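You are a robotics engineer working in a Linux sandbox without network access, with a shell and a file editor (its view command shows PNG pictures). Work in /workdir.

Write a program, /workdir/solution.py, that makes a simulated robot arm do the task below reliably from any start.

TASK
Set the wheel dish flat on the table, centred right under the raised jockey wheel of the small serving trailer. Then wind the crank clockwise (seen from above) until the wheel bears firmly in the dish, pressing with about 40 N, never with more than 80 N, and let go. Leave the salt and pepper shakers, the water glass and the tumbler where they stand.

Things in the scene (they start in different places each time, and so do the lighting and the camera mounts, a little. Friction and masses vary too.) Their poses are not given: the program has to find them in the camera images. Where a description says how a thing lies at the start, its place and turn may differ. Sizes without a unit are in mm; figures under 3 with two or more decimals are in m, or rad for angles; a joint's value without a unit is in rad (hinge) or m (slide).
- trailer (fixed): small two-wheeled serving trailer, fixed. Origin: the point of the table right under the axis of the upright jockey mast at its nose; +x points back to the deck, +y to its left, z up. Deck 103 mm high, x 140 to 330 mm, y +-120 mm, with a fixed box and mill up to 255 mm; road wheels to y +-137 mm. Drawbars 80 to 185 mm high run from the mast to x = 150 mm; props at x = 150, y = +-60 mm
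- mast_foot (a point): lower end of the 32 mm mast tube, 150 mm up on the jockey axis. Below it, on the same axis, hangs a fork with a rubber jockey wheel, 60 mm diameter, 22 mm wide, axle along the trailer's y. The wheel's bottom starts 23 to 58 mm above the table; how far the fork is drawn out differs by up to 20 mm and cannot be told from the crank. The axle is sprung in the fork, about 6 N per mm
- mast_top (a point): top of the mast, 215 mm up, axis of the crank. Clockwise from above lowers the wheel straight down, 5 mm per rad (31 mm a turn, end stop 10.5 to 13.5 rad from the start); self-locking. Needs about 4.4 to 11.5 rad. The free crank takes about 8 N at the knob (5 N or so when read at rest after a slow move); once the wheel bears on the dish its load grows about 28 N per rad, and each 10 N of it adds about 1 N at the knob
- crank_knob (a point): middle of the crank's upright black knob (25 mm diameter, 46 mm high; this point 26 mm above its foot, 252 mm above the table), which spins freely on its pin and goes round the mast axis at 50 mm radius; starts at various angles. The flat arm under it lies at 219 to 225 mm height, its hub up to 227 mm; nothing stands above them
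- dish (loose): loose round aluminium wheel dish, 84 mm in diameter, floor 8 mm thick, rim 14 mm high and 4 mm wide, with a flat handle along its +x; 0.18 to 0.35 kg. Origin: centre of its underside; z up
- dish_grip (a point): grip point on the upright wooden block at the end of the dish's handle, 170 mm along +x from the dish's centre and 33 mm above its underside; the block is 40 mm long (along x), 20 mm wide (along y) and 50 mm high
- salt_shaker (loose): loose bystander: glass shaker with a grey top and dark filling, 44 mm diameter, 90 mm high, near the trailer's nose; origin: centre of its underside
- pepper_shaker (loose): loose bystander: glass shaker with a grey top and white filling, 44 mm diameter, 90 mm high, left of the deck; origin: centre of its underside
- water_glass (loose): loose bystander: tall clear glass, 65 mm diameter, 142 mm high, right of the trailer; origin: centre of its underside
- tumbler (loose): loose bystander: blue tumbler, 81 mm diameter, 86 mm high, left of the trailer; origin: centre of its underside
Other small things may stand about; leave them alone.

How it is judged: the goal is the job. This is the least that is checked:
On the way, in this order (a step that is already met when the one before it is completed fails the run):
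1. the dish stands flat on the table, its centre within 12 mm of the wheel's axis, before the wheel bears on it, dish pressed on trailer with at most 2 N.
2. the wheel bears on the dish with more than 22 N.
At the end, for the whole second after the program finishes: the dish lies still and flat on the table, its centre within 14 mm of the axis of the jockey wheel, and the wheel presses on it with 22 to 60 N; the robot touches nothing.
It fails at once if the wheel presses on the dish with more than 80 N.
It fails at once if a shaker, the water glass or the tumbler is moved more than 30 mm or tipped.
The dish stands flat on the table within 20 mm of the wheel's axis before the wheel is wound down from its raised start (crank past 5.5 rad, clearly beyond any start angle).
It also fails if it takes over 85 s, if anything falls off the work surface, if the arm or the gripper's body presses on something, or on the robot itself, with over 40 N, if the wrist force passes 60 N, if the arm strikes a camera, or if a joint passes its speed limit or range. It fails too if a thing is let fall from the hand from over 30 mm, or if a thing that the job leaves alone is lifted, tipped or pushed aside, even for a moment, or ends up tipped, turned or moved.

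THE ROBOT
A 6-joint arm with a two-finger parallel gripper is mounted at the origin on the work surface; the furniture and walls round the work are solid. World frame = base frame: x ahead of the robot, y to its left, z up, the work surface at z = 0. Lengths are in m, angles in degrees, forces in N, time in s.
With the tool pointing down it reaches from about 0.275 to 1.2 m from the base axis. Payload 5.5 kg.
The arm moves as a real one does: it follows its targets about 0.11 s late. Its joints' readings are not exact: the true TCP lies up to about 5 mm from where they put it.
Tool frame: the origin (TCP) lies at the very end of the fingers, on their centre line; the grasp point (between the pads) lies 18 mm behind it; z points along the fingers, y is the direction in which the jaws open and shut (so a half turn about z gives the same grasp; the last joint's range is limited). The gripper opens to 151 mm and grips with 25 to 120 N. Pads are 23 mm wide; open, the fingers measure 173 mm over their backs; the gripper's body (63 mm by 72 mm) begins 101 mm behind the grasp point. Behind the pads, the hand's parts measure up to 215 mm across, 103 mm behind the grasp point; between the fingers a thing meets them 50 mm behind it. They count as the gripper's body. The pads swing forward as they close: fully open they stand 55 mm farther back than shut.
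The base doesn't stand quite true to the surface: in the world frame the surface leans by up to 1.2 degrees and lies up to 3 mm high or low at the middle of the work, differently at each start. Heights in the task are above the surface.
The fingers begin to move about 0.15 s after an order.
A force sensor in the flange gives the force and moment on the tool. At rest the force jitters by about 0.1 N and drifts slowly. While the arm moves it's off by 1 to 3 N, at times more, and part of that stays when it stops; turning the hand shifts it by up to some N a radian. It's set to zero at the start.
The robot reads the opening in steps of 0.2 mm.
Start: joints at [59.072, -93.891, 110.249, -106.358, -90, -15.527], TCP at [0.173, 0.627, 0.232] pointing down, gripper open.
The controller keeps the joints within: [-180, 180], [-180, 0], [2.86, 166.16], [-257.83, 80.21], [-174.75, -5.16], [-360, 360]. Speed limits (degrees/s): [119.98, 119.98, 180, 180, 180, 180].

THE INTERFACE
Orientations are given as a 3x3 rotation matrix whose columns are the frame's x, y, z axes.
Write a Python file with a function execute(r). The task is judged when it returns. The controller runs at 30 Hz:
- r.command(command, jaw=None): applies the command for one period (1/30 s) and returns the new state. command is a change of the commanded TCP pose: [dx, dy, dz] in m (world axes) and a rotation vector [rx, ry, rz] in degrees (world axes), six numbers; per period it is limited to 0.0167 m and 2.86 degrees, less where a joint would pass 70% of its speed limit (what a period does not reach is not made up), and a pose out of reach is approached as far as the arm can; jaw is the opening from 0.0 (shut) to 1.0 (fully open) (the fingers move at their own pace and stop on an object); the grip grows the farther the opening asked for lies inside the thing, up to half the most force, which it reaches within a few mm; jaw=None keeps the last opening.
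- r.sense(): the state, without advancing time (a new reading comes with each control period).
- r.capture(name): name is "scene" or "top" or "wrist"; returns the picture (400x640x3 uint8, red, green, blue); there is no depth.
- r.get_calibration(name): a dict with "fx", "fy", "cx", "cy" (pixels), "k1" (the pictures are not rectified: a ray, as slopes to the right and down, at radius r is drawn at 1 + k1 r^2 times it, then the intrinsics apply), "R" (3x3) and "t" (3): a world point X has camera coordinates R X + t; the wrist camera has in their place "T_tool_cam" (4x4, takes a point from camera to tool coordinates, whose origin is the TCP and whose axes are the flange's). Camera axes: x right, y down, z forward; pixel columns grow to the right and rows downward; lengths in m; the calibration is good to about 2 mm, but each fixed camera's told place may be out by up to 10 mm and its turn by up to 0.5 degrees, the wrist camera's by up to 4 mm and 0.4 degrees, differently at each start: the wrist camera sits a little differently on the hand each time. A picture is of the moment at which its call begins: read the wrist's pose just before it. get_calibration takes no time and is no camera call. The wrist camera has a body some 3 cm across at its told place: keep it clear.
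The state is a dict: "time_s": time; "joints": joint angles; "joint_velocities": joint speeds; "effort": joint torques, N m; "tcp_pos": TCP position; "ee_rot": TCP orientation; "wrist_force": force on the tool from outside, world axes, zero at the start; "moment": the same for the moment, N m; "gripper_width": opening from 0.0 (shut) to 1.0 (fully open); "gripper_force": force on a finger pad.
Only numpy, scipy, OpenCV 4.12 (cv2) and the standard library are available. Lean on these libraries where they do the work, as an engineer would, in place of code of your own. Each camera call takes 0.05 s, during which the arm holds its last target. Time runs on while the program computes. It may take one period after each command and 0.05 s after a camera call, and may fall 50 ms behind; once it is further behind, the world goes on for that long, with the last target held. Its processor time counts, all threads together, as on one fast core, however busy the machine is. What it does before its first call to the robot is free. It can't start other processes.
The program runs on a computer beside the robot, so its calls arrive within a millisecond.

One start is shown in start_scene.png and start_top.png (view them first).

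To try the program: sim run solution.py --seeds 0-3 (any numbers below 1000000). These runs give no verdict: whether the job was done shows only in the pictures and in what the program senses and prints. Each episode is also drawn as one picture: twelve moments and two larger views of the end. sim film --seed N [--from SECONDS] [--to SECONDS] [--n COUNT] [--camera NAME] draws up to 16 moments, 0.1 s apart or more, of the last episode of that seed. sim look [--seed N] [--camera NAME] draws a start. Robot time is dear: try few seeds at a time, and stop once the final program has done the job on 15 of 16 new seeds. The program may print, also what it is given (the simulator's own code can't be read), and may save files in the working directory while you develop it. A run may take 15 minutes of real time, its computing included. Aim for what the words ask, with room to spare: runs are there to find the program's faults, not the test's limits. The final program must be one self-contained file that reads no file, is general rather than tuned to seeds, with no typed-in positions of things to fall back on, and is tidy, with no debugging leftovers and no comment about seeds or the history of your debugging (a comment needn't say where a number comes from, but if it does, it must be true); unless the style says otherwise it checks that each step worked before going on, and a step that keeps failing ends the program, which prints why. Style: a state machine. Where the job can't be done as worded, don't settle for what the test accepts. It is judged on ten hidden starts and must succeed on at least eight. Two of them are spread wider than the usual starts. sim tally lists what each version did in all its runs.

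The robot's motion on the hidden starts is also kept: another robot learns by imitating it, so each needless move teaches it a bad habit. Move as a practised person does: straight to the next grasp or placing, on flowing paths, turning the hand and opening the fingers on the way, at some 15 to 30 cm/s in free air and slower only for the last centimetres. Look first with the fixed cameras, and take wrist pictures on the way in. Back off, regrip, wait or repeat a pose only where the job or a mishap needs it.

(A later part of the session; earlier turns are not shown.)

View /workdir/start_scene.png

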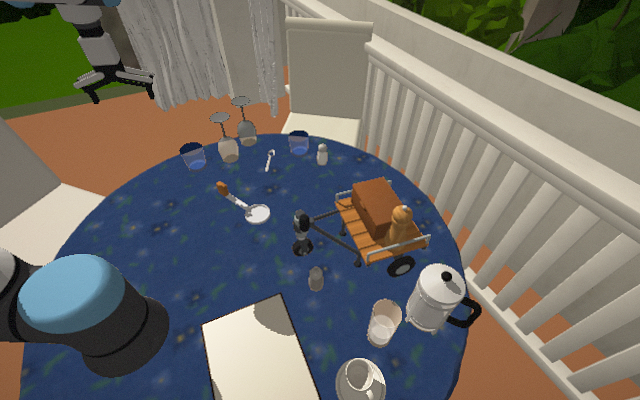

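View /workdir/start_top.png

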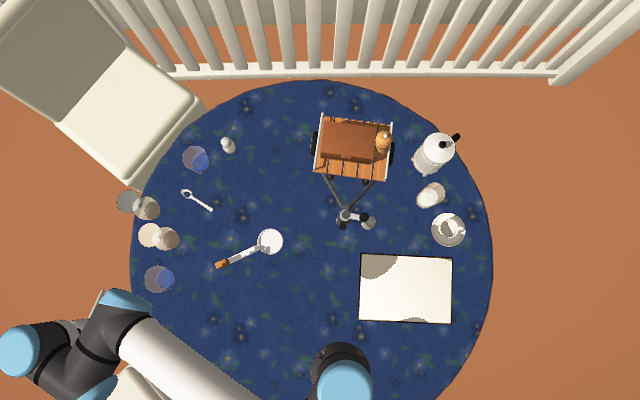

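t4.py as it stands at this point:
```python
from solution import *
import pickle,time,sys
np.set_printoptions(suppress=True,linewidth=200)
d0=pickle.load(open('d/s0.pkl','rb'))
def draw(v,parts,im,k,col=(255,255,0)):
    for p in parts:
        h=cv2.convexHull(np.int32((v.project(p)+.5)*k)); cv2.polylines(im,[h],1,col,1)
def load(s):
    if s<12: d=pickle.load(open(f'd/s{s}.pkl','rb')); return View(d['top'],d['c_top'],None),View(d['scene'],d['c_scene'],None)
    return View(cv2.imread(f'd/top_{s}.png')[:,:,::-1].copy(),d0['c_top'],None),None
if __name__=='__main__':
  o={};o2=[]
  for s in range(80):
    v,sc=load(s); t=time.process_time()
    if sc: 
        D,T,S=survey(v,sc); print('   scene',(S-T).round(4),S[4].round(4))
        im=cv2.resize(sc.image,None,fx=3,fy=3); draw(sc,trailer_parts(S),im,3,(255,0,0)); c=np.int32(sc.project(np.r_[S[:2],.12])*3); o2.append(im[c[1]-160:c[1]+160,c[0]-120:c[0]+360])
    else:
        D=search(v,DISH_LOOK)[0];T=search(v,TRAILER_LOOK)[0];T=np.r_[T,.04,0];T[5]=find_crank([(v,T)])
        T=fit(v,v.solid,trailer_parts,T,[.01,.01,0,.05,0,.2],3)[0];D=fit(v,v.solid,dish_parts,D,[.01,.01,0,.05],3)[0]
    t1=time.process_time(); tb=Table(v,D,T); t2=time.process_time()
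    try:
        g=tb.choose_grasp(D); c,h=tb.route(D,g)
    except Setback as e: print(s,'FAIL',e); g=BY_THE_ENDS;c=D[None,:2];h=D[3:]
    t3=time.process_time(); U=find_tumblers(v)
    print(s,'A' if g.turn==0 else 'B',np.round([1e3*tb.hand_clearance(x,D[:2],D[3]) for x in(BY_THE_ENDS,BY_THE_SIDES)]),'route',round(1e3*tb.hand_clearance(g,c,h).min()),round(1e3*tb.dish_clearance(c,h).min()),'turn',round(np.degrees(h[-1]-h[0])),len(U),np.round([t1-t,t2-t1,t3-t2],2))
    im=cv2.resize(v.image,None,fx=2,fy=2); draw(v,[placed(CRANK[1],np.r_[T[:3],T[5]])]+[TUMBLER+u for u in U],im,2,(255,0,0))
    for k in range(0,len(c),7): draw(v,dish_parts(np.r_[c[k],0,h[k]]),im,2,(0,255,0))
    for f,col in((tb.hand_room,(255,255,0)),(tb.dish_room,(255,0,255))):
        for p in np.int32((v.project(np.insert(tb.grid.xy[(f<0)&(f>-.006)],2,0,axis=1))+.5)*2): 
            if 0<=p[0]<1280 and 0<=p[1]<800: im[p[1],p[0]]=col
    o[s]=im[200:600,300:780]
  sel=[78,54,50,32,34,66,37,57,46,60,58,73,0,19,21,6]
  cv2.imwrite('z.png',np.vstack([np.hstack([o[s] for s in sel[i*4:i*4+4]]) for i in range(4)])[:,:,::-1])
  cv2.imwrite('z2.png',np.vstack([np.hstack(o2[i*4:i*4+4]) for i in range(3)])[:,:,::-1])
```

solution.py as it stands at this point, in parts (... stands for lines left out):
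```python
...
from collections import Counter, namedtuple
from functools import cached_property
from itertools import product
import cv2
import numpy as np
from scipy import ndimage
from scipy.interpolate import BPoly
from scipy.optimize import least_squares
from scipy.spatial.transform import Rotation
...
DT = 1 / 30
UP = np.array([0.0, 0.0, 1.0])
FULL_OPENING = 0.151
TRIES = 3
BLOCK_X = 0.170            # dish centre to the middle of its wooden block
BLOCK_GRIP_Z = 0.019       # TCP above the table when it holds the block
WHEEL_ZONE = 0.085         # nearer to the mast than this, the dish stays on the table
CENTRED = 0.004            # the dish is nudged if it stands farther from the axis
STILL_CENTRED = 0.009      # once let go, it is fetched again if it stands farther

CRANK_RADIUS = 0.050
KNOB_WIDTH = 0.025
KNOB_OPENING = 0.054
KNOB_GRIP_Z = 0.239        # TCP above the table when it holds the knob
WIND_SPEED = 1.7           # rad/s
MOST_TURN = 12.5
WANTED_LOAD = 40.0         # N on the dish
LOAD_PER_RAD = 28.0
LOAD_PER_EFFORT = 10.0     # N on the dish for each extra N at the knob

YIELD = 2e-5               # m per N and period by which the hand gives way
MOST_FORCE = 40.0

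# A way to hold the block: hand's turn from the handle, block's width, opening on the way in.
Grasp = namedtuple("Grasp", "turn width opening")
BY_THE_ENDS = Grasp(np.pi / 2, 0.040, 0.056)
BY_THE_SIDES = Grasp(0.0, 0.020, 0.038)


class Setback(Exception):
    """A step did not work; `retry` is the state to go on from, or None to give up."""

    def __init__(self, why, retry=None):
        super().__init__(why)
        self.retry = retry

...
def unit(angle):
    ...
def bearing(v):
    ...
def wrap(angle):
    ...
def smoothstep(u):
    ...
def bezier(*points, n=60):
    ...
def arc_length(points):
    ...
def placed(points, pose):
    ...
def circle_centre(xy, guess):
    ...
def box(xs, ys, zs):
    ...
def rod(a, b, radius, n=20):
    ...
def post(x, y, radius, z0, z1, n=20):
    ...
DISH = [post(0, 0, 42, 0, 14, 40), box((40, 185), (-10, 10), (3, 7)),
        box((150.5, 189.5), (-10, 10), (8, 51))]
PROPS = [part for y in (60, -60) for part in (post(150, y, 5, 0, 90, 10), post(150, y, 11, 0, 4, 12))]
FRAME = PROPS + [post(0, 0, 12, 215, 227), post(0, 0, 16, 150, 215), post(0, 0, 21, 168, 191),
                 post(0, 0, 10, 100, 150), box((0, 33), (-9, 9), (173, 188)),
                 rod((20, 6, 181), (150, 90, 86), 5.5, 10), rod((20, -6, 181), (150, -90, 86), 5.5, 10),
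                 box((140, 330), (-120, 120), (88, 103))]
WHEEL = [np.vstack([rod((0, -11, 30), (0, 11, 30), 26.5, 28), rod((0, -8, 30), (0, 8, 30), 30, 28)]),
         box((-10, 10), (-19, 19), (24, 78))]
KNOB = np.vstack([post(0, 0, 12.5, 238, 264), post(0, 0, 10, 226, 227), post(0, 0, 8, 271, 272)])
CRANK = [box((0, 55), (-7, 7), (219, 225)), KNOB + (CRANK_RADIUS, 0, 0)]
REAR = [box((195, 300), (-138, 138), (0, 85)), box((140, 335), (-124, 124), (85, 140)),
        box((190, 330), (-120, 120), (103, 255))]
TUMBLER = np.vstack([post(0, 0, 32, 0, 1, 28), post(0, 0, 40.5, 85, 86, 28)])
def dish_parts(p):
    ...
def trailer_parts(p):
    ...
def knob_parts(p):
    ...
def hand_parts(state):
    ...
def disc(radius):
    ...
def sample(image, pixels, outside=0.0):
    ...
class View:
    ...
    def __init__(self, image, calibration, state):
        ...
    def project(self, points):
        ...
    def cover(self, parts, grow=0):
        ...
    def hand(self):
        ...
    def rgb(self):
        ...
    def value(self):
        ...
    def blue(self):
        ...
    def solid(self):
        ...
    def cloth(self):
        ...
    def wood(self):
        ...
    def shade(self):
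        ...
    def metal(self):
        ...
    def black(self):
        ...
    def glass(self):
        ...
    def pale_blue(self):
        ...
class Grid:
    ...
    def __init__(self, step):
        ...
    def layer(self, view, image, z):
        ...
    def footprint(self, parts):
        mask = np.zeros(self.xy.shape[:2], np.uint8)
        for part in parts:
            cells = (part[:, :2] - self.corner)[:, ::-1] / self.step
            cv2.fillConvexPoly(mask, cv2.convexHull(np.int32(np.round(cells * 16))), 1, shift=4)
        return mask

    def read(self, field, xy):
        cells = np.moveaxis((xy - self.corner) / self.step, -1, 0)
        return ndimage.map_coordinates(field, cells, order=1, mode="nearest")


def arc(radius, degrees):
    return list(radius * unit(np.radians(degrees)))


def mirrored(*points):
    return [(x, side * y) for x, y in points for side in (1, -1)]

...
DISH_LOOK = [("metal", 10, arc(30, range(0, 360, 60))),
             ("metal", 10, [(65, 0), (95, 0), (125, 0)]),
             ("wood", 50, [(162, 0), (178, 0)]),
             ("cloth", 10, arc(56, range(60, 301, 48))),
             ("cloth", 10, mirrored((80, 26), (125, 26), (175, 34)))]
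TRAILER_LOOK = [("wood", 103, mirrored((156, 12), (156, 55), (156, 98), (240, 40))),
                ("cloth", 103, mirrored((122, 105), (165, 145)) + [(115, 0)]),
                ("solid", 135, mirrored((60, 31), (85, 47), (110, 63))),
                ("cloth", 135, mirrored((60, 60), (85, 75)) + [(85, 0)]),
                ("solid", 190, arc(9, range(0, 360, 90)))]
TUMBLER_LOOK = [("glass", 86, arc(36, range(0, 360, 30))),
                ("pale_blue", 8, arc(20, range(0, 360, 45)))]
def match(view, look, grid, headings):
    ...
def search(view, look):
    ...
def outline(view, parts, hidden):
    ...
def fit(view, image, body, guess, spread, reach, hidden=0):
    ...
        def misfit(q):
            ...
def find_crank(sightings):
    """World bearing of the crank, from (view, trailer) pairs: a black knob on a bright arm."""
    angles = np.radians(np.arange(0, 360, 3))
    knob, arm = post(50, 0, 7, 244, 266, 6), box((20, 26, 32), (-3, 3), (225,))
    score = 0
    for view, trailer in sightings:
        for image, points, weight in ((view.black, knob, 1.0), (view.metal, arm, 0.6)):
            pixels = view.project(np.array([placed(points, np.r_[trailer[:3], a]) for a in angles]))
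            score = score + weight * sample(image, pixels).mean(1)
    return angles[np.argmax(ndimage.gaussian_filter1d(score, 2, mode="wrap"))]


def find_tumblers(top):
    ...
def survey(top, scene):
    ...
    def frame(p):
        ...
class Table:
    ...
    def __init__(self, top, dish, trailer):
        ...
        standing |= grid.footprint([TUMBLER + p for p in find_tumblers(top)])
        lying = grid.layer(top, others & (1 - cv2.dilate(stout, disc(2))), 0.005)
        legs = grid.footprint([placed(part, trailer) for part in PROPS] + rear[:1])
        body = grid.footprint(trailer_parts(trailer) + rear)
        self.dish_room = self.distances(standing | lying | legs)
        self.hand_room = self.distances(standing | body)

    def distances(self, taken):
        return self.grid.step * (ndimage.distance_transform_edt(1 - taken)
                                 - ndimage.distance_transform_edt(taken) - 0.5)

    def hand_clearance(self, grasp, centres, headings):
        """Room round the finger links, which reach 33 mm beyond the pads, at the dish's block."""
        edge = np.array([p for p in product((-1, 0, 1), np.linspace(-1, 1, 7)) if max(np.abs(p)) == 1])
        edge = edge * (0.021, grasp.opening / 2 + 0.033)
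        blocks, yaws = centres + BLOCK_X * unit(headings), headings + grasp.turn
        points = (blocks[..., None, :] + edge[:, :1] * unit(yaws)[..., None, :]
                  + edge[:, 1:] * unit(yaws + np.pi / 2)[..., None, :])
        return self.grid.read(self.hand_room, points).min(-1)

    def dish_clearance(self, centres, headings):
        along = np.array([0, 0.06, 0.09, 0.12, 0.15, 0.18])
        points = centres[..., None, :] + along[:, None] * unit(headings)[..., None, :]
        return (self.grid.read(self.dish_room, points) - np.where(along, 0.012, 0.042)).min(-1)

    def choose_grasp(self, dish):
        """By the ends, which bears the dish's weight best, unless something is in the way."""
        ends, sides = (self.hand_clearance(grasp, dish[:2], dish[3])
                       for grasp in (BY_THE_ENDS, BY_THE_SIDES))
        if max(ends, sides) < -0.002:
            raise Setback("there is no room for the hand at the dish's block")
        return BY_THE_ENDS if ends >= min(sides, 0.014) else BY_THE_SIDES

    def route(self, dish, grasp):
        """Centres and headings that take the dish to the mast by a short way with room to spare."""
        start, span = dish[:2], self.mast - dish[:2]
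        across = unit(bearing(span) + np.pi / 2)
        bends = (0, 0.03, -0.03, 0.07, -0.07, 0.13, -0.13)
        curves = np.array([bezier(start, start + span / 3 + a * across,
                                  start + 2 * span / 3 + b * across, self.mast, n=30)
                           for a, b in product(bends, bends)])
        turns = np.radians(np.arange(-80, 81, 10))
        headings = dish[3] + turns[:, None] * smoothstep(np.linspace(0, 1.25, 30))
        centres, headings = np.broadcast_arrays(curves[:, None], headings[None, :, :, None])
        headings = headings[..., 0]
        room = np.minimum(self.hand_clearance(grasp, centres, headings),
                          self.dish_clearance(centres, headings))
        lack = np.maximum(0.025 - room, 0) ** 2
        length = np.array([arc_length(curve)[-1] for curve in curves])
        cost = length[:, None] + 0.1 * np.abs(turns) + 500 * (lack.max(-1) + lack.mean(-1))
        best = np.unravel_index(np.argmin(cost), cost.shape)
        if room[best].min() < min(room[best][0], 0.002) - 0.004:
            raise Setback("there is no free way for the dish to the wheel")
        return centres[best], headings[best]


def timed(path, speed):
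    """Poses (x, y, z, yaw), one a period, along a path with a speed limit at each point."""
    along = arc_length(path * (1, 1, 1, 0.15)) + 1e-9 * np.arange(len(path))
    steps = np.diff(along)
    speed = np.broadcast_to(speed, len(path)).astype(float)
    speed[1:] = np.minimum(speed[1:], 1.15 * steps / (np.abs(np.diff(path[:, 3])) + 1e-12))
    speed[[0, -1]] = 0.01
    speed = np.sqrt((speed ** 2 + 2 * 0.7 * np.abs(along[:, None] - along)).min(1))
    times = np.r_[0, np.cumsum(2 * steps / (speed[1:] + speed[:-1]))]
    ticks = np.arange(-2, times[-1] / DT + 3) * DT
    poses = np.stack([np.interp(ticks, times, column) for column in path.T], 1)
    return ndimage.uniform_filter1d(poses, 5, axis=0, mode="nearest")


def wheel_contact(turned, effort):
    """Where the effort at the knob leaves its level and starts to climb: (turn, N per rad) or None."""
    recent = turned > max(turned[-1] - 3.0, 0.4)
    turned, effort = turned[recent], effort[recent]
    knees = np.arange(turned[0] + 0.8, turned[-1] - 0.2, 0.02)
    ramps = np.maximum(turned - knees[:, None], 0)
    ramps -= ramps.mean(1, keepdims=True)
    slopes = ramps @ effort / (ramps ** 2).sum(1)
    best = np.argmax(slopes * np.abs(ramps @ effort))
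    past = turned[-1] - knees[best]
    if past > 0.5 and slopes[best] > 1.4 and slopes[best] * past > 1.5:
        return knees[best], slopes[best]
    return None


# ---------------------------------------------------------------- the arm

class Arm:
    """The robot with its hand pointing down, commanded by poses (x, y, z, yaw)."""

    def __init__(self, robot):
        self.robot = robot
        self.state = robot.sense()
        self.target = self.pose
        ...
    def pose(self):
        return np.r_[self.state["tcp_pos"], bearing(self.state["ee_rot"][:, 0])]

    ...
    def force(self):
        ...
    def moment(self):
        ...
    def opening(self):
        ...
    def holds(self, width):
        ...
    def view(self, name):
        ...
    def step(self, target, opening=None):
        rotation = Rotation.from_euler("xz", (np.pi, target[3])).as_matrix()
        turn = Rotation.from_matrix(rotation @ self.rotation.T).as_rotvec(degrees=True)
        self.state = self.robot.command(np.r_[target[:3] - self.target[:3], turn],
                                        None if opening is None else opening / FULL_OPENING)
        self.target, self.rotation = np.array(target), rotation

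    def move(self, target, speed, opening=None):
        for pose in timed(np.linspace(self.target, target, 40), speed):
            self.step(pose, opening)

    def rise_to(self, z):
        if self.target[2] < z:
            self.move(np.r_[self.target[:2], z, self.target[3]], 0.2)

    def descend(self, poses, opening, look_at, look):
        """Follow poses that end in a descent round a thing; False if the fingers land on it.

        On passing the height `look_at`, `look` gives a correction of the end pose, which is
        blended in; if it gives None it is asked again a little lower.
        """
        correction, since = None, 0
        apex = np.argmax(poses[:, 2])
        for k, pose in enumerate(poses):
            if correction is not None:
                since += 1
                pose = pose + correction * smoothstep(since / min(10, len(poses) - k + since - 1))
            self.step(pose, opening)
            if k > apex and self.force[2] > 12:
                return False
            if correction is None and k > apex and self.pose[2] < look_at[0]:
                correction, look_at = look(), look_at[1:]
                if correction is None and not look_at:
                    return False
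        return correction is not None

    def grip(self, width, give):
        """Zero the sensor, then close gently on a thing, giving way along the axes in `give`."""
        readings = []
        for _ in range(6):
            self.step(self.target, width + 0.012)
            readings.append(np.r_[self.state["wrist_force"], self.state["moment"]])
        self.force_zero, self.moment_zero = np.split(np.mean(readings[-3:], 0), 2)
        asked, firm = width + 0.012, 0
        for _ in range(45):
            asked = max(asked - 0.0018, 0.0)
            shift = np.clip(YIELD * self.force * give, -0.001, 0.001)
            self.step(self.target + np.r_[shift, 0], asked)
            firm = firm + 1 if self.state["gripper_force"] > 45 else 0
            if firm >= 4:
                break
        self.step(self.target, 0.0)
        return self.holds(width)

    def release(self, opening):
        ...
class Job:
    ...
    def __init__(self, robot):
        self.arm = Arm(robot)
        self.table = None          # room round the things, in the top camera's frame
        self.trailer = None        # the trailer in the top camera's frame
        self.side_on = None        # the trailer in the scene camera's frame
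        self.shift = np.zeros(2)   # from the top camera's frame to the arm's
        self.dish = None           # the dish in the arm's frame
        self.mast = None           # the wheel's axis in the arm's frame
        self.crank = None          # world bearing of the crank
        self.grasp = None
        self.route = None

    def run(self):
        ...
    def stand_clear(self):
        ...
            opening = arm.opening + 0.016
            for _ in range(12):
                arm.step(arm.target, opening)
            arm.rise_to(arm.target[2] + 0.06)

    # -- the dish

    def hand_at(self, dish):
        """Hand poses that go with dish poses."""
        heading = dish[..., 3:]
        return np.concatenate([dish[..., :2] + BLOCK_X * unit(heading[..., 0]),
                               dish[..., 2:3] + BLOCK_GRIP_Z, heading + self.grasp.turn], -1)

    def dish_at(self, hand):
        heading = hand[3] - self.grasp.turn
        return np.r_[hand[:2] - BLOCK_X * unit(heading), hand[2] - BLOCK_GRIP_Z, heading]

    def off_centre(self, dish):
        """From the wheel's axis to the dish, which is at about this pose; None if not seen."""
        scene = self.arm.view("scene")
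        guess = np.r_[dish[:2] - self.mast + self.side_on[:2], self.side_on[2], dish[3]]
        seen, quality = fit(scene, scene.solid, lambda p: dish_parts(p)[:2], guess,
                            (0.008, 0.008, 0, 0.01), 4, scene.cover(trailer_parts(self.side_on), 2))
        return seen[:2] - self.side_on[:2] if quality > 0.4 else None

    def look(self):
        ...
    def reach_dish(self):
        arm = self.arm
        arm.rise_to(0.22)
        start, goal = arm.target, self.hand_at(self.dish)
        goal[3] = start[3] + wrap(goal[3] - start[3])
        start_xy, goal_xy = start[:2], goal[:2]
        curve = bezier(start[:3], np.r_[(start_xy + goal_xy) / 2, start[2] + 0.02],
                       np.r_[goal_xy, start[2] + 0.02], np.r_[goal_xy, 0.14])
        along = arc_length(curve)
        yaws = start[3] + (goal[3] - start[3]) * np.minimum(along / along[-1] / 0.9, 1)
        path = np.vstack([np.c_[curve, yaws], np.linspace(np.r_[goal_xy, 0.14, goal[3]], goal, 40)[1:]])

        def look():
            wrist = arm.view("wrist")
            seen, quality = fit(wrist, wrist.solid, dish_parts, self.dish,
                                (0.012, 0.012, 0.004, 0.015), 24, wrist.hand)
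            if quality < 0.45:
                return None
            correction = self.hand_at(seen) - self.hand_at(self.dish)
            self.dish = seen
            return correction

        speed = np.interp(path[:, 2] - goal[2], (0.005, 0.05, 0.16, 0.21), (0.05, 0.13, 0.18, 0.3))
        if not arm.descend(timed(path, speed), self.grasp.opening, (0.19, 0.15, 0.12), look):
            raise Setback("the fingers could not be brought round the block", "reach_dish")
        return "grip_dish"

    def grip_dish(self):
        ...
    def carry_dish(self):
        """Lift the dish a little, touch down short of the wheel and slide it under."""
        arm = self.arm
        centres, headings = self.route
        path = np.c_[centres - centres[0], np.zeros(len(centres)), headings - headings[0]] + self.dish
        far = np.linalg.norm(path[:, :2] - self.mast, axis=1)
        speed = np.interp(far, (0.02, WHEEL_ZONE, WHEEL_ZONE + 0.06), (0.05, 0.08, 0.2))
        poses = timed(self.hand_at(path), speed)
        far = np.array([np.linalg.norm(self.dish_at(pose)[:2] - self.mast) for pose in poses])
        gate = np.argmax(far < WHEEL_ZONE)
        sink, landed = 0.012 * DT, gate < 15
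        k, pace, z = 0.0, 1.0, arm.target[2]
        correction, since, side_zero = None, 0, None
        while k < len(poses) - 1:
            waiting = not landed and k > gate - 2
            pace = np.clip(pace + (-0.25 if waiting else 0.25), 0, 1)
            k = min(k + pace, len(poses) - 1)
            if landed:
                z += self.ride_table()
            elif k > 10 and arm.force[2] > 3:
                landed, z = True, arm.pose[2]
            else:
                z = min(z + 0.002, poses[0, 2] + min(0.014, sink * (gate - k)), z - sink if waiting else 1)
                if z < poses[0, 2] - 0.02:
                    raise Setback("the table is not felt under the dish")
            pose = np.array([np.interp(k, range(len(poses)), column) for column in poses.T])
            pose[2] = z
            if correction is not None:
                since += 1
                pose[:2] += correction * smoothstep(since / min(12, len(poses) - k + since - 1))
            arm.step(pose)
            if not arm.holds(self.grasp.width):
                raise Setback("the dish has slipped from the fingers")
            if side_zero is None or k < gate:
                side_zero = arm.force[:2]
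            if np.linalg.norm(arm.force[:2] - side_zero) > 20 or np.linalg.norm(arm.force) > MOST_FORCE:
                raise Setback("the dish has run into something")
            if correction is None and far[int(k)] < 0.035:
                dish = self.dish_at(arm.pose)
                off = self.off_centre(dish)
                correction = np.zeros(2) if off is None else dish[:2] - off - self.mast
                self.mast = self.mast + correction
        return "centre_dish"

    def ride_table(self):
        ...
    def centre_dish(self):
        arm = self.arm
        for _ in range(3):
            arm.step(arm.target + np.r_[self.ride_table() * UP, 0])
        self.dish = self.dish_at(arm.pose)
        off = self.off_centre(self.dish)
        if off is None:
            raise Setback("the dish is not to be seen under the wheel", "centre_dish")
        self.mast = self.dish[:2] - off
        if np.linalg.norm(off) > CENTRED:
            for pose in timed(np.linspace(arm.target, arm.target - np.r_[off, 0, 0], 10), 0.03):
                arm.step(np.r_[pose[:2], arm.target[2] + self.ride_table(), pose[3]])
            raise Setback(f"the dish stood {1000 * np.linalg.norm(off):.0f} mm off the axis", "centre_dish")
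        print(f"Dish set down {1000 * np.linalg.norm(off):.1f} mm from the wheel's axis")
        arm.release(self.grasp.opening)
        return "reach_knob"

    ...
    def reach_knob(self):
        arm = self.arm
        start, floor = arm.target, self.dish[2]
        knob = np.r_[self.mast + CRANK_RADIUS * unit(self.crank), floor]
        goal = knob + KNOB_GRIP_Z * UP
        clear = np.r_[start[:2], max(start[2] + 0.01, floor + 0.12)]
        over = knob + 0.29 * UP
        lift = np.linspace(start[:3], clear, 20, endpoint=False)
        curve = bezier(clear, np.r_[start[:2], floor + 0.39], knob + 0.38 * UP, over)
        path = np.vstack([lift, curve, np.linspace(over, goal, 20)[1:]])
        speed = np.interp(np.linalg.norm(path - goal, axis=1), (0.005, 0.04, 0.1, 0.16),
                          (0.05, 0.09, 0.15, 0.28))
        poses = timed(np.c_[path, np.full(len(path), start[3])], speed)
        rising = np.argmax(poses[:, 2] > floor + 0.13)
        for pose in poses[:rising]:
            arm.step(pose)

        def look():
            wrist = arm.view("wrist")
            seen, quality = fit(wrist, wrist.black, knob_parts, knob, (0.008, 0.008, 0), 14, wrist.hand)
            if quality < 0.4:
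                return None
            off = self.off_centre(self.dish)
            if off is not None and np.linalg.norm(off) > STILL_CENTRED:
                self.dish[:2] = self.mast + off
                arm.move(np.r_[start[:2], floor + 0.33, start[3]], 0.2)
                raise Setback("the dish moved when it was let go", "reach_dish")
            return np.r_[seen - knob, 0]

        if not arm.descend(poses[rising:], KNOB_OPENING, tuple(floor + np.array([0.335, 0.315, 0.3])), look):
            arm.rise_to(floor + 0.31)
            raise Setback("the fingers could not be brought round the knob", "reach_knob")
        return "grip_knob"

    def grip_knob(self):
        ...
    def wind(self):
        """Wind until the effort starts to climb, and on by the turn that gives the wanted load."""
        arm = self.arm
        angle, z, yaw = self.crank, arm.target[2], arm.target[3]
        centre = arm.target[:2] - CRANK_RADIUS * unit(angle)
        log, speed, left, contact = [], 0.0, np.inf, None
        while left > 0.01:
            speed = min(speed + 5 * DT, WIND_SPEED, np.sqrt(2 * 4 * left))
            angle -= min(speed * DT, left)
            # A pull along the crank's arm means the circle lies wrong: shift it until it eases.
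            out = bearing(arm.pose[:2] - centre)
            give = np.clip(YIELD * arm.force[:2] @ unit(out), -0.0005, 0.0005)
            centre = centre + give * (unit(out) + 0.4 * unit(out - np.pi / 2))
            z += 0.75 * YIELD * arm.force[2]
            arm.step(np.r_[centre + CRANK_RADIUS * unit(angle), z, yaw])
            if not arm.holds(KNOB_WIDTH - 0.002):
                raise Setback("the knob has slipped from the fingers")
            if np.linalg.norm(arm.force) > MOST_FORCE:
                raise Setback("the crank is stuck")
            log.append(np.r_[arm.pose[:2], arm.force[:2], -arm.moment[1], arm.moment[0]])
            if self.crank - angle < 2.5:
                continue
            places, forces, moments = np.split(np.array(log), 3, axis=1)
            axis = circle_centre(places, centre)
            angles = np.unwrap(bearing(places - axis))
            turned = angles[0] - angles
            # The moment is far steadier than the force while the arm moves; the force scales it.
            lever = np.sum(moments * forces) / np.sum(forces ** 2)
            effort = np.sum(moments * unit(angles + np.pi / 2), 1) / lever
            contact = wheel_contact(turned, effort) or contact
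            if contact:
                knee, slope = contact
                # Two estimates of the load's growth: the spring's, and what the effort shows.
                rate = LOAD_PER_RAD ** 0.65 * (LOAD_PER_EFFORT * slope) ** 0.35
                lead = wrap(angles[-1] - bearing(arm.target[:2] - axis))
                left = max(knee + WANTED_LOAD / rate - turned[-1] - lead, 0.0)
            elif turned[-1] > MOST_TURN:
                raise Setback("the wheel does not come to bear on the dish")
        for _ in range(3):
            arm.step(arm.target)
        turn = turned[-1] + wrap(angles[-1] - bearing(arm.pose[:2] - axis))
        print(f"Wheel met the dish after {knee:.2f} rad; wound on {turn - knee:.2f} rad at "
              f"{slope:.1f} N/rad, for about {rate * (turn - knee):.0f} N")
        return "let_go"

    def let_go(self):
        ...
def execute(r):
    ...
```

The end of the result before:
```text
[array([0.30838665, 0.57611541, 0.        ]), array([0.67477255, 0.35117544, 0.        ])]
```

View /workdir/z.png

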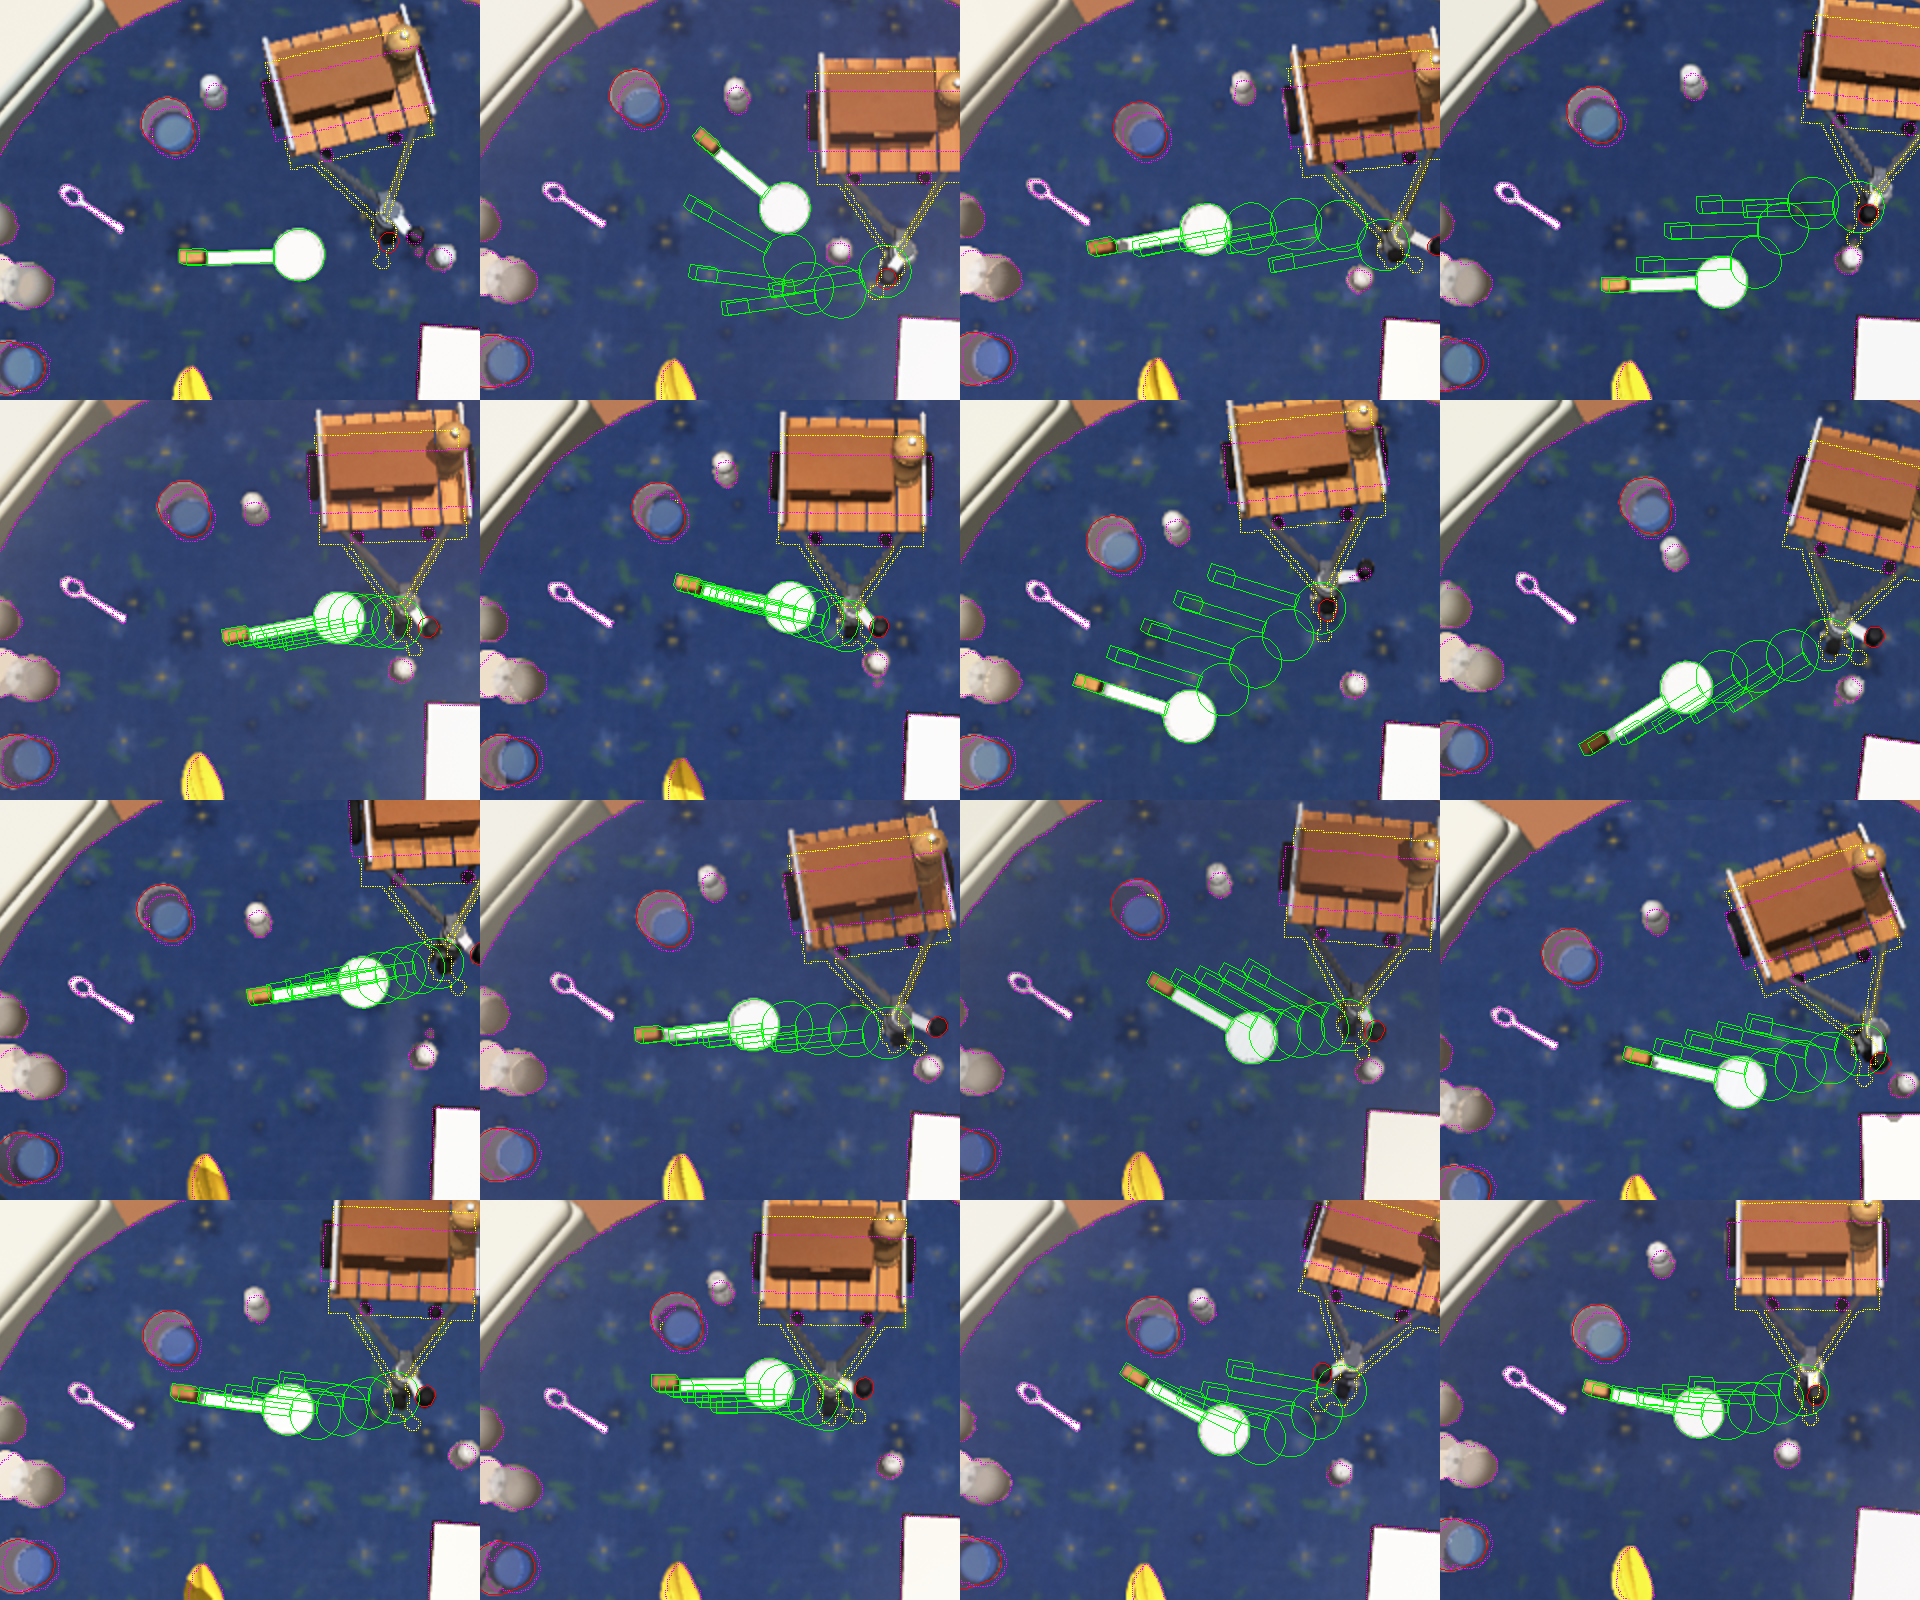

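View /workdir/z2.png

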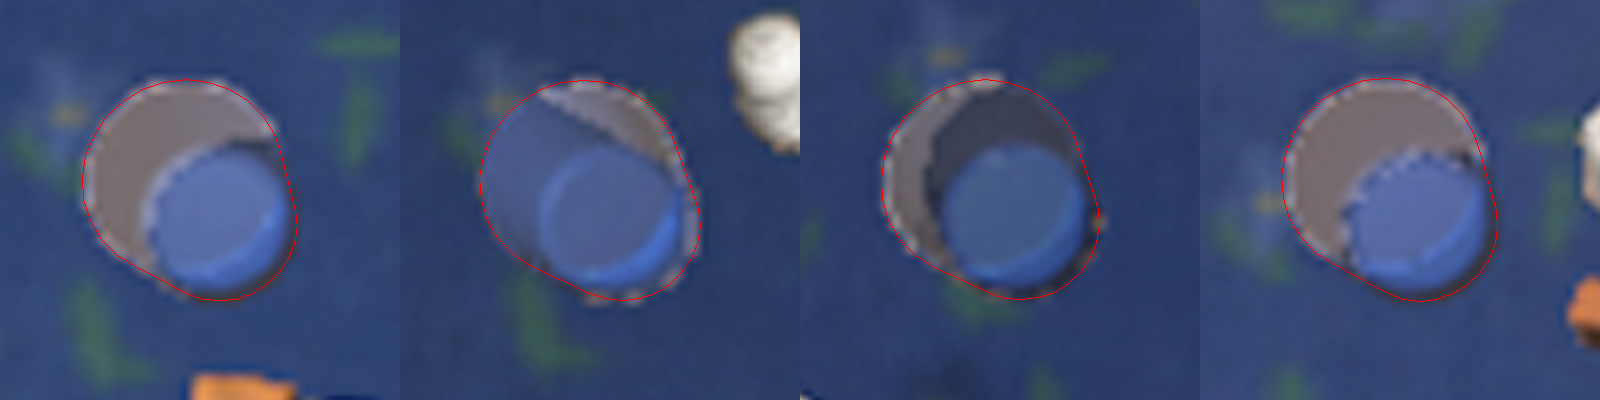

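```bash
cd /workdir; cat > ed.py <<'E'
s=open('solution.py').read()
def rep(a,b):
    global s
    assert s.count(a)==1,(s.count(a),a)
    s=s.replace(a,b)
def between(a,b,new):
    global s
    i=s.index(a); j=s.index(b,i); s=s[:i]+new+s[j:]
E
cat > e1.py <<'E'
exec(open('ed.py').read())
between('# A way to hold the block','class Setback','''# Ways to hold the block, best first: the hand's turn from the handle and its lean towards the
# camera's side, the width between the pads, and the opening on the way in.  Held by its ends,
# the block bears the dish's weight best; the others are for when something stands close.
Grasp = namedtuple("Grasp", "turn lean width opening")
GRASPS = [Grasp(np.pi / 2, 0.0, 0.040, 0.056),
          Grasp(np.pi / 2, 0.45, 0.040, 0.056),
          Grasp(0.0, 0.0, 0.020, 0.038)]
ROOM_TO_GRIP = 0.014
ROOM_TO_CARRY = 0.022


''')
between('    for view, trailer in sightings:','    return angles[np.argmax','''    for view, trailer in sightings:
        # The wheel is as black as the knob, so its pixels say little.
        wheel = view.cover([placed(WHEEL[0] + z * UP, trailer) for z in (0.025, 0.055)])
        black = np.where(wheel, np.minimum(view.black, 0.4), view.black)
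        for image, points, weight in ((black, knob, 1.0), (view.metal, arm, 0.6)):
            pixels = view.project(np.array([placed(points, np.r_[trailer[:3], a]) for a in angles]))
            score = score + weight * sample(image, pixels).mean(1)
''')
between('    def read(self, field, xy):','def arc(radius','''    def read(self, field, xy):
        """The least value of a field over each set of points (the last axis but one of xy)."""
        cells = ((xy - self.corner) / self.step)[..., ::-1]
        return sample(field, cells.reshape(-1, *xy.shape[-2:])).reshape(xy.shape[:-1])


'''.replace('The least value of a field over each set of points (the last axis but one of xy).','Values of a field at an array of points.'))
rep('>= 25\n','>= 45\n')
between('    def distances(self, taken):','def timed(','''    def distances(self, taken):
        outside, inside = (cv2.distanceTransform(m, cv2.DIST_L2, 0) for m in (1 - taken, taken))
        return self.grid.step * (outside - inside - 0.5)

    def hand_clearance(self, grasp, centres, headings):
        """Room round the fingers and their links, up to a glass's height, at the dish's block."""
        slant, half = np.tan(grasp.lean), grasp.opening / 2
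        edge = np.array([p for p in product((-1, 0, 1), np.linspace(-1, 1, 7)) if max(np.abs(p)) == 1])
        fingers = np.array(list(product((-0.012 - 0.018 * slant,), (-half - 0.011, 0, half + 0.011))))
        links = edge * (0.021 + 0.012 * slant, half + 0.033) + (0.037 * slant, 0)
        edge = np.vstack([fingers, links])
        blocks, yaws = centres + BLOCK_X * unit(headings), headings + grasp.turn
        points = (blocks[..., None, :] + edge[:, :1] * unit(yaws)[..., None, :]
                  + edge[:, 1:] * unit(yaws + np.pi / 2)[..., None, :])
        return self.grid.read(self.hand_room, points).min(-1)

    def dish_clearance(self, centres, headings):
        along = np.array([0, 0.06, 0.09, 0.12, 0.15, 0.18])
        points = centres[..., None, :] + along[:, None] * unit(headings)[..., None, :]
        return (self.grid.read(self.dish_room, points) - np.where(along, 0.012, 0.042)).min(-1)

    def choose_grasp(self, dish):
        room = [self.hand_clearance(grasp, dish[:2], dish[3]) for grasp in GRASPS]
        if max(room) < -0.002:
            raise Setback("there is no room for the hand at the dish's block")
        return GRASPS[np.argmax(np.minimum(room, ROOM_TO_GRIP))]

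    def route(self, dish, grasp):
        """Centres and headings that take the dish to the mast by a short way with room to spare."""
        start, span = dish[:2], self.mast - dish[:2]
        turns = np.radians(np.arange(-80, 81, 10))
        headings = dish[3] + turns[:, None] * smoothstep(np.linspace(0, 1.25, 30))
        best = (np.inf,)
        for bends, reach in (((0, 0.4, -0.4), 0.35), ((0, 0.7, -0.7, 1.2, -1.2), 0.45),
                             ((0, 0.7, -0.7, 1.3, -1.3), 0.8)):
            legs = reach * np.linalg.norm(span) * unit(bearing(span) + np.array(bends))
            curves = np.array([bezier(start, start + a, self.mast - b, self.mast, n=30)
                               for a, b in product(legs, legs)])
            room = np.minimum(self.hand_clearance(grasp, curves[:, None], headings),
                              self.dish_clearance(curves[:, None], headings))
            lack = np.maximum(ROOM_TO_CARRY - room, 0) ** 2
            length = np.array([arc_length(curve)[-1] for curve in curves])
            cost = length[:, None] + 0.1 * np.abs(turns) + 700 * (lack.max(-1) + lack.mean(-1))
            i, j = np.unravel_index(np.argmin(cost), cost.shape)
            if cost[i, j] < best[0]:
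                best = (cost[i, j], room[i, j], curves[i], headings[j])
            if best[1].min() > ROOM_TO_GRIP:
                break
        if best[1].min() < -0.003:
            raise Setback("there is no free way for the dish to the wheel")
        return best[2:]


''')
rep('"""Poses (x, y, z, yaw), one','"""Hand poses, one')
rep('path * (1, 1, 1, 0.15)','path * (1, 1, 1, 0.15, 0.15)')
rep('1.15 * steps / (np.abs(np.diff(path[:, 3])) + 1e-12))','MOST_TURN_RATE * steps / (np.diff(arc_length(path[:, 3:])) + 1e-12))')
rep('2 * 0.7 * np.abs','2 * ACCELERATION * np.abs')
rep('TRIES = 3\n','ACCELERATION = 0.7\nMOST_TURN_RATE = 1.15\nTRIES = 3\n')
rep('MOST_TURN = 12.5','MOST_WINDING = 12.5'); rep('> MOST_TURN:','> MOST_WINDING:')
rep('The robot with its hand pointing down, commanded by poses (x, y, z, yaw).','The robot, commanded by hand poses (x, y, z, yaw, lean from pointing straight down).')
rep('''        return np.r_[self.state["tcp_pos"], bearing(self.state["ee_rot"][:, 0])]''','''        x_axis = self.state["ee_rot"][:, 0]
        return np.r_[self.state["tcp_pos"], bearing(x_axis), -np.arcsin(x_axis[2])]''')
rep('from_euler("xz", (np.pi, target[3]))','from_euler("xyz", (np.pi, target[4], target[3]))')
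rep('np.r_[self.target[:2], z, self.target[3]]','np.r_[self.target[:2], z, self.target[3:]]')
between('    def descend(','    def grip(','''    def nudge(self, shift, opening=None):
        self.step(self.target + np.r_[shift, 0, 0], opening)

    def descend(self, poses, opening, look_at, look):
        """Follow poses that end in a descent round a thing; False if that fails.

        On coming down through the first height in `look_at`, `look` gives a correction of the
        end pose, which is blended in; if it gives None it is asked again at the next height.
        """
        correction, since, free_force = None, 0, None
        apex, heights = np.argmax(poses[:, 2]), list(look_at)
        for k, pose in enumerate(poses):
            if correction is not None:
                since += 1
                pose = pose + correction * smoothstep(since / min(10, len(poses) - k + since - 1))
            self.step(pose, opening)
            if correction is not None:
                if self.force[2] - free_force > 10:
                    return False
            elif k > apex and self.pose[2] < heights[0]:
                correction, free_force = look(), self.force[2]
                heights.pop(0)
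                if correction is None and not heights:
                    return False
        return correction is not None

''')
rep('''            shift = np.clip(YIELD * self.force * give, -0.001, 0.001)
            self.step(self.target + np.r_[shift, 0], asked)''','''            self.nudge(np.clip(YIELD * self.force * give, -0.001, 0.001), asked)''')
between('    def hand_at(','    def off_centre','''    def hand_at(self, dish):
        """The hand's pose when it holds the dish at this pose."""
        turn, lean = self.grasp.turn, self.grasp.lean
        tip = np.r_[(BLOCK_X, 0) - 0.018 * np.tan(lean) * unit(turn), BLOCK_GRIP_Z]
        return np.r_[placed(tip, dish), dish[3] + turn, lean]

    def dish_at(self, hand):
        heading = hand[3] - self.grasp.turn
        return np.r_[hand[:3] - self.hand_at(np.r_[0, 0, 0, heading])[:3], heading]

''')
between('        yaws = start[3] +','        def look():','''        turned = np.minimum(along / along[-1] / 0.85, 1)[:, None] * (goal[3:] - start[3:])
        path = np.c_[curve, start[3:] + turned]
        path = np.vstack([path, np.linspace(path[-1], goal, 40)[1:]])

''')
rep('timed(self.hand_at(path), speed)','timed(np.array([self.hand_at(dish) for dish in path]), speed)')
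rep('arm.step(arm.target + np.r_[self.ride_table() * UP, 0])','arm.nudge(self.ride_table() * UP)')
rep('np.r_[off, 0, 0], 10)','np.r_[off, 0, 0, 0], 10)')
rep('self.ride_table(), pose[3]])','self.ride_table(), pose[3:]])')
rep('''        poses = timed(np.c_[path, np.full(len(path), start[3])], speed)
''','''        lean = start[4] * (1 - smoothstep((np.arange(len(path)) - len(lift)) / 35))
        poses = timed(np.c_[path, np.full(len(path), start[3]), lean], speed)
''')
rep('floor + 0.33, start[3]]','floor + 0.33, start[3:]]')
rep('np.r_[seen - knob, 0]','np.r_[seen - knob, 0, 0]')
rep('tuple(floor + np.array([0.335, 0.315, 0.3]))','floor + np.array([0.335, 0.315, 0.3])')
rep('arm.step(np.r_[centre + CRANK_RADIUS * unit(angle), z, yaw])','arm.step(np.r_[centre + CRANK_RADIUS * unit(angle), z, yaw, 0])')
rep('        self.shift = np.zeros(2)   # from the top camera\'s frame to the arm\'s\n','')
open('solution.py','w').write(s)
E
python3 e1.py
sed -i "s/g=BY_THE_ENDS/g=GRASPS[0]/; s/for x in(BY_THE_ENDS,BY_THE_SIDES)/for x in GRASPS/; s/'A' if g.turn==0 else 'B'/GRASPS.index(g)/" t4.py; python3 t4.py | grep -v scene | awk '{r=$0; sub(/.*route /,"",r); split(r,a," "); if ($2!="0" || a[1]<20 || a[2]<20 || a[4]!=0) print}'
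cat > dev.py <<'E'
import sys, pickle, time, numpy as np
sys.path.insert(0,'/workdir')
import solution as S
class P:
    def __init__(s,r): s.r=r; s.L=[]; s.P=[]; s.tag=''
    def sense(s): return s.r.sense()
    def get_calibration(s,n): return s.r.get_calibration(n)
    def command(s,c,jaw=None):
        st=s.r.command(c,jaw); s.L.append(dict(st,tag=s.tag,d=np.array(c))); return st
    def capture(s,n):
        st=s.r.sense(); im=s.r.capture(n); s.P.append((s.tag,n,st,im)); return im
def execute(r):
    p=P(r); j=S.Job(p); fits=[]
    f0=S.fit
    def fit(view,image,body,guess,*a):
        q,g=f0(view,image,body,guess,*a)
        if p.tag!='look': print('  fit',p.tag,round(r.sense()['time_s'],2),((q-guess)*1e3).round(1),round(g,2))
        return q,g
    S.fit=fit
    for n in 'look reach_dish grip_dish carry_dish centre_dish reach_knob grip_knob wind let_go'.split():
        def w(n=n,f=getattr(j,n)):
            p.tag=n; return f()
        setattr(j,n,w)
    try: j.run()
    finally:
        print(j.grasp, 'wheel',j.side_on[4].round(4),'-> knee',((j.side_on[4]-.008)/.005).round(2))
        p.tag='end'; p.capture('wrist'); p.capture('scene')
        pickle.dump((p.L,p.P,{n:r.get_calibration(n) for n in('top','scene','wrist')},{k:getattr(j,k) for k in('trailer','side_on','dish','mast','crank')}),open('/workdir/d/r_%d.pkl'%(time.time()*1e6),'wb'))
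E
sim run dev.py --seeds 1
```

```text
0 0 [ 18.  18. -13.] route 18 29 turn 0 2 [0.15 0.07 0.  ]
2 0 [14. 18. 44.] route 14 25 turn 0 2 [0.13 0.07 0.  ]
4 0 [ 84.  92. 103.] route 50 76 turn 10 2 [0.13 0.06 0.  ]
12 2 [-5. -5. 36.] route 20 35 turn 0 2 [0.09 0.06 0.  ]
13 0 [18. 20. 47.] route 18 60 turn 0 2 [0.09 0.06 0.  ]
21 0 [ 22.  23. -10.] route 16 26 turn 30 2 [0.09 0.06 0.  ]
23 0 [22. 32. 27.] route 17 55 turn 10 2 [0.09 0.06 0.  ]
32 0 [99. 76. 68.] route 72 7 turn 0 2 [0.09 0.06 0.03]
34 0 [147. 133. 123.] route 86 17 turn 0 2 [0.08 0.06 0.  ]
35 2 [-11.   0.  23.] route 23 12 turn 0 2 [0.09 0.06 0.02]
38 1 [ 7. 11. -4.] route 11 31 turn 0 2 [0.09 0.06 0.02]
39 1 [ 4. 15. 27.] route 15 45 turn 0 2 [0.09 0.06 0.  ]
41 1 [ -4.   1. -12.] route 1 27 turn 0 2 [0.09 0.06 0.02]
43 2 [12. 12. 19.] route 19 36 turn 10 2 [0.08 0.06 0.  ]
44 2 [-20. -12.  19.] route 19 24 turn 30 2 [0.08 0.06 0.01]
45 0 [32. 41. 29.] route 32 25 turn -10 2 [0.09 0.06 0.  ]
48 0 [114.  91.  83.] route 54 75 turn 10 2 [0.09 0.06 0.  ]
50 0 [ 83.  84. 101.] route 31 6 turn 0 2 [0.08 0.06 0.03]
54 0 [25. 25. 16.] route 22 10 turn 60 2 [0.08 0.06 0.02]
57 0 [113. 119. 134.] route 80 17 turn 0 2 [0.08 0.06 0.  ]
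59 0 [17. 26. 44.] route 17 26 turn 0 2 [0.09 0.06 0.  ]
60 0 [118. 119.  89.] route 74 18 turn 0 2 [0.09 0.07 0.  ]
66 0 [42. 47. 29.] route 42 12 turn 0 2 [0.08 0.06 0.03]
68 0 [147. 123. 116.] route 24 35 turn 10 2 [0.09 0.07 0.01]
70 0 [49. 50. 20.] route 36 48 turn 10 2 [0.09 0.07 0.  ]
77 0 [43. 43. 76.] route 18 28 turn 10 2 [0.08 0.06 0.  ]
seed 1: ran (20.97 s, 0.18 s of it while the program computed)
  peaks (forces smoothed over 0.04 s; joint_speed as a share of its limit): {'wrist_N': 15.01, 'joint_speed': 0.52}
  printed:
      fit reach_dish 2.57 [ 14.3 -18.3   6.1  10.1] 0.99
      fit carry_dish 6.88 [-0.5 -0.7  0.  -2.2] 0.88
      fit centre_dish 7.87 [ 1.4 -0.8  0.   3.9] 0.89
    Dish set down 1.4 mm from the wheel's axis
      fit reach_knob 10.28 [-1.2 -2.2  0. ] 0.89
      fit reach_knob 10.33 [0.1 0.1 0.  3.3] 0.9
    Wheel met the dish after 8.39 rad; wound on 1.36 rad at 2.9 N/rad, for about 39 N
    Done after 19.6 s
    Grasp(turn=1.5707963267948966, lean=0.0, width=0.04, opening=0.056) wheel 0.0472 -> knee 7.85
seed 1 drawn, picture: /workdir/pics/film_26_1.png
1 run
```

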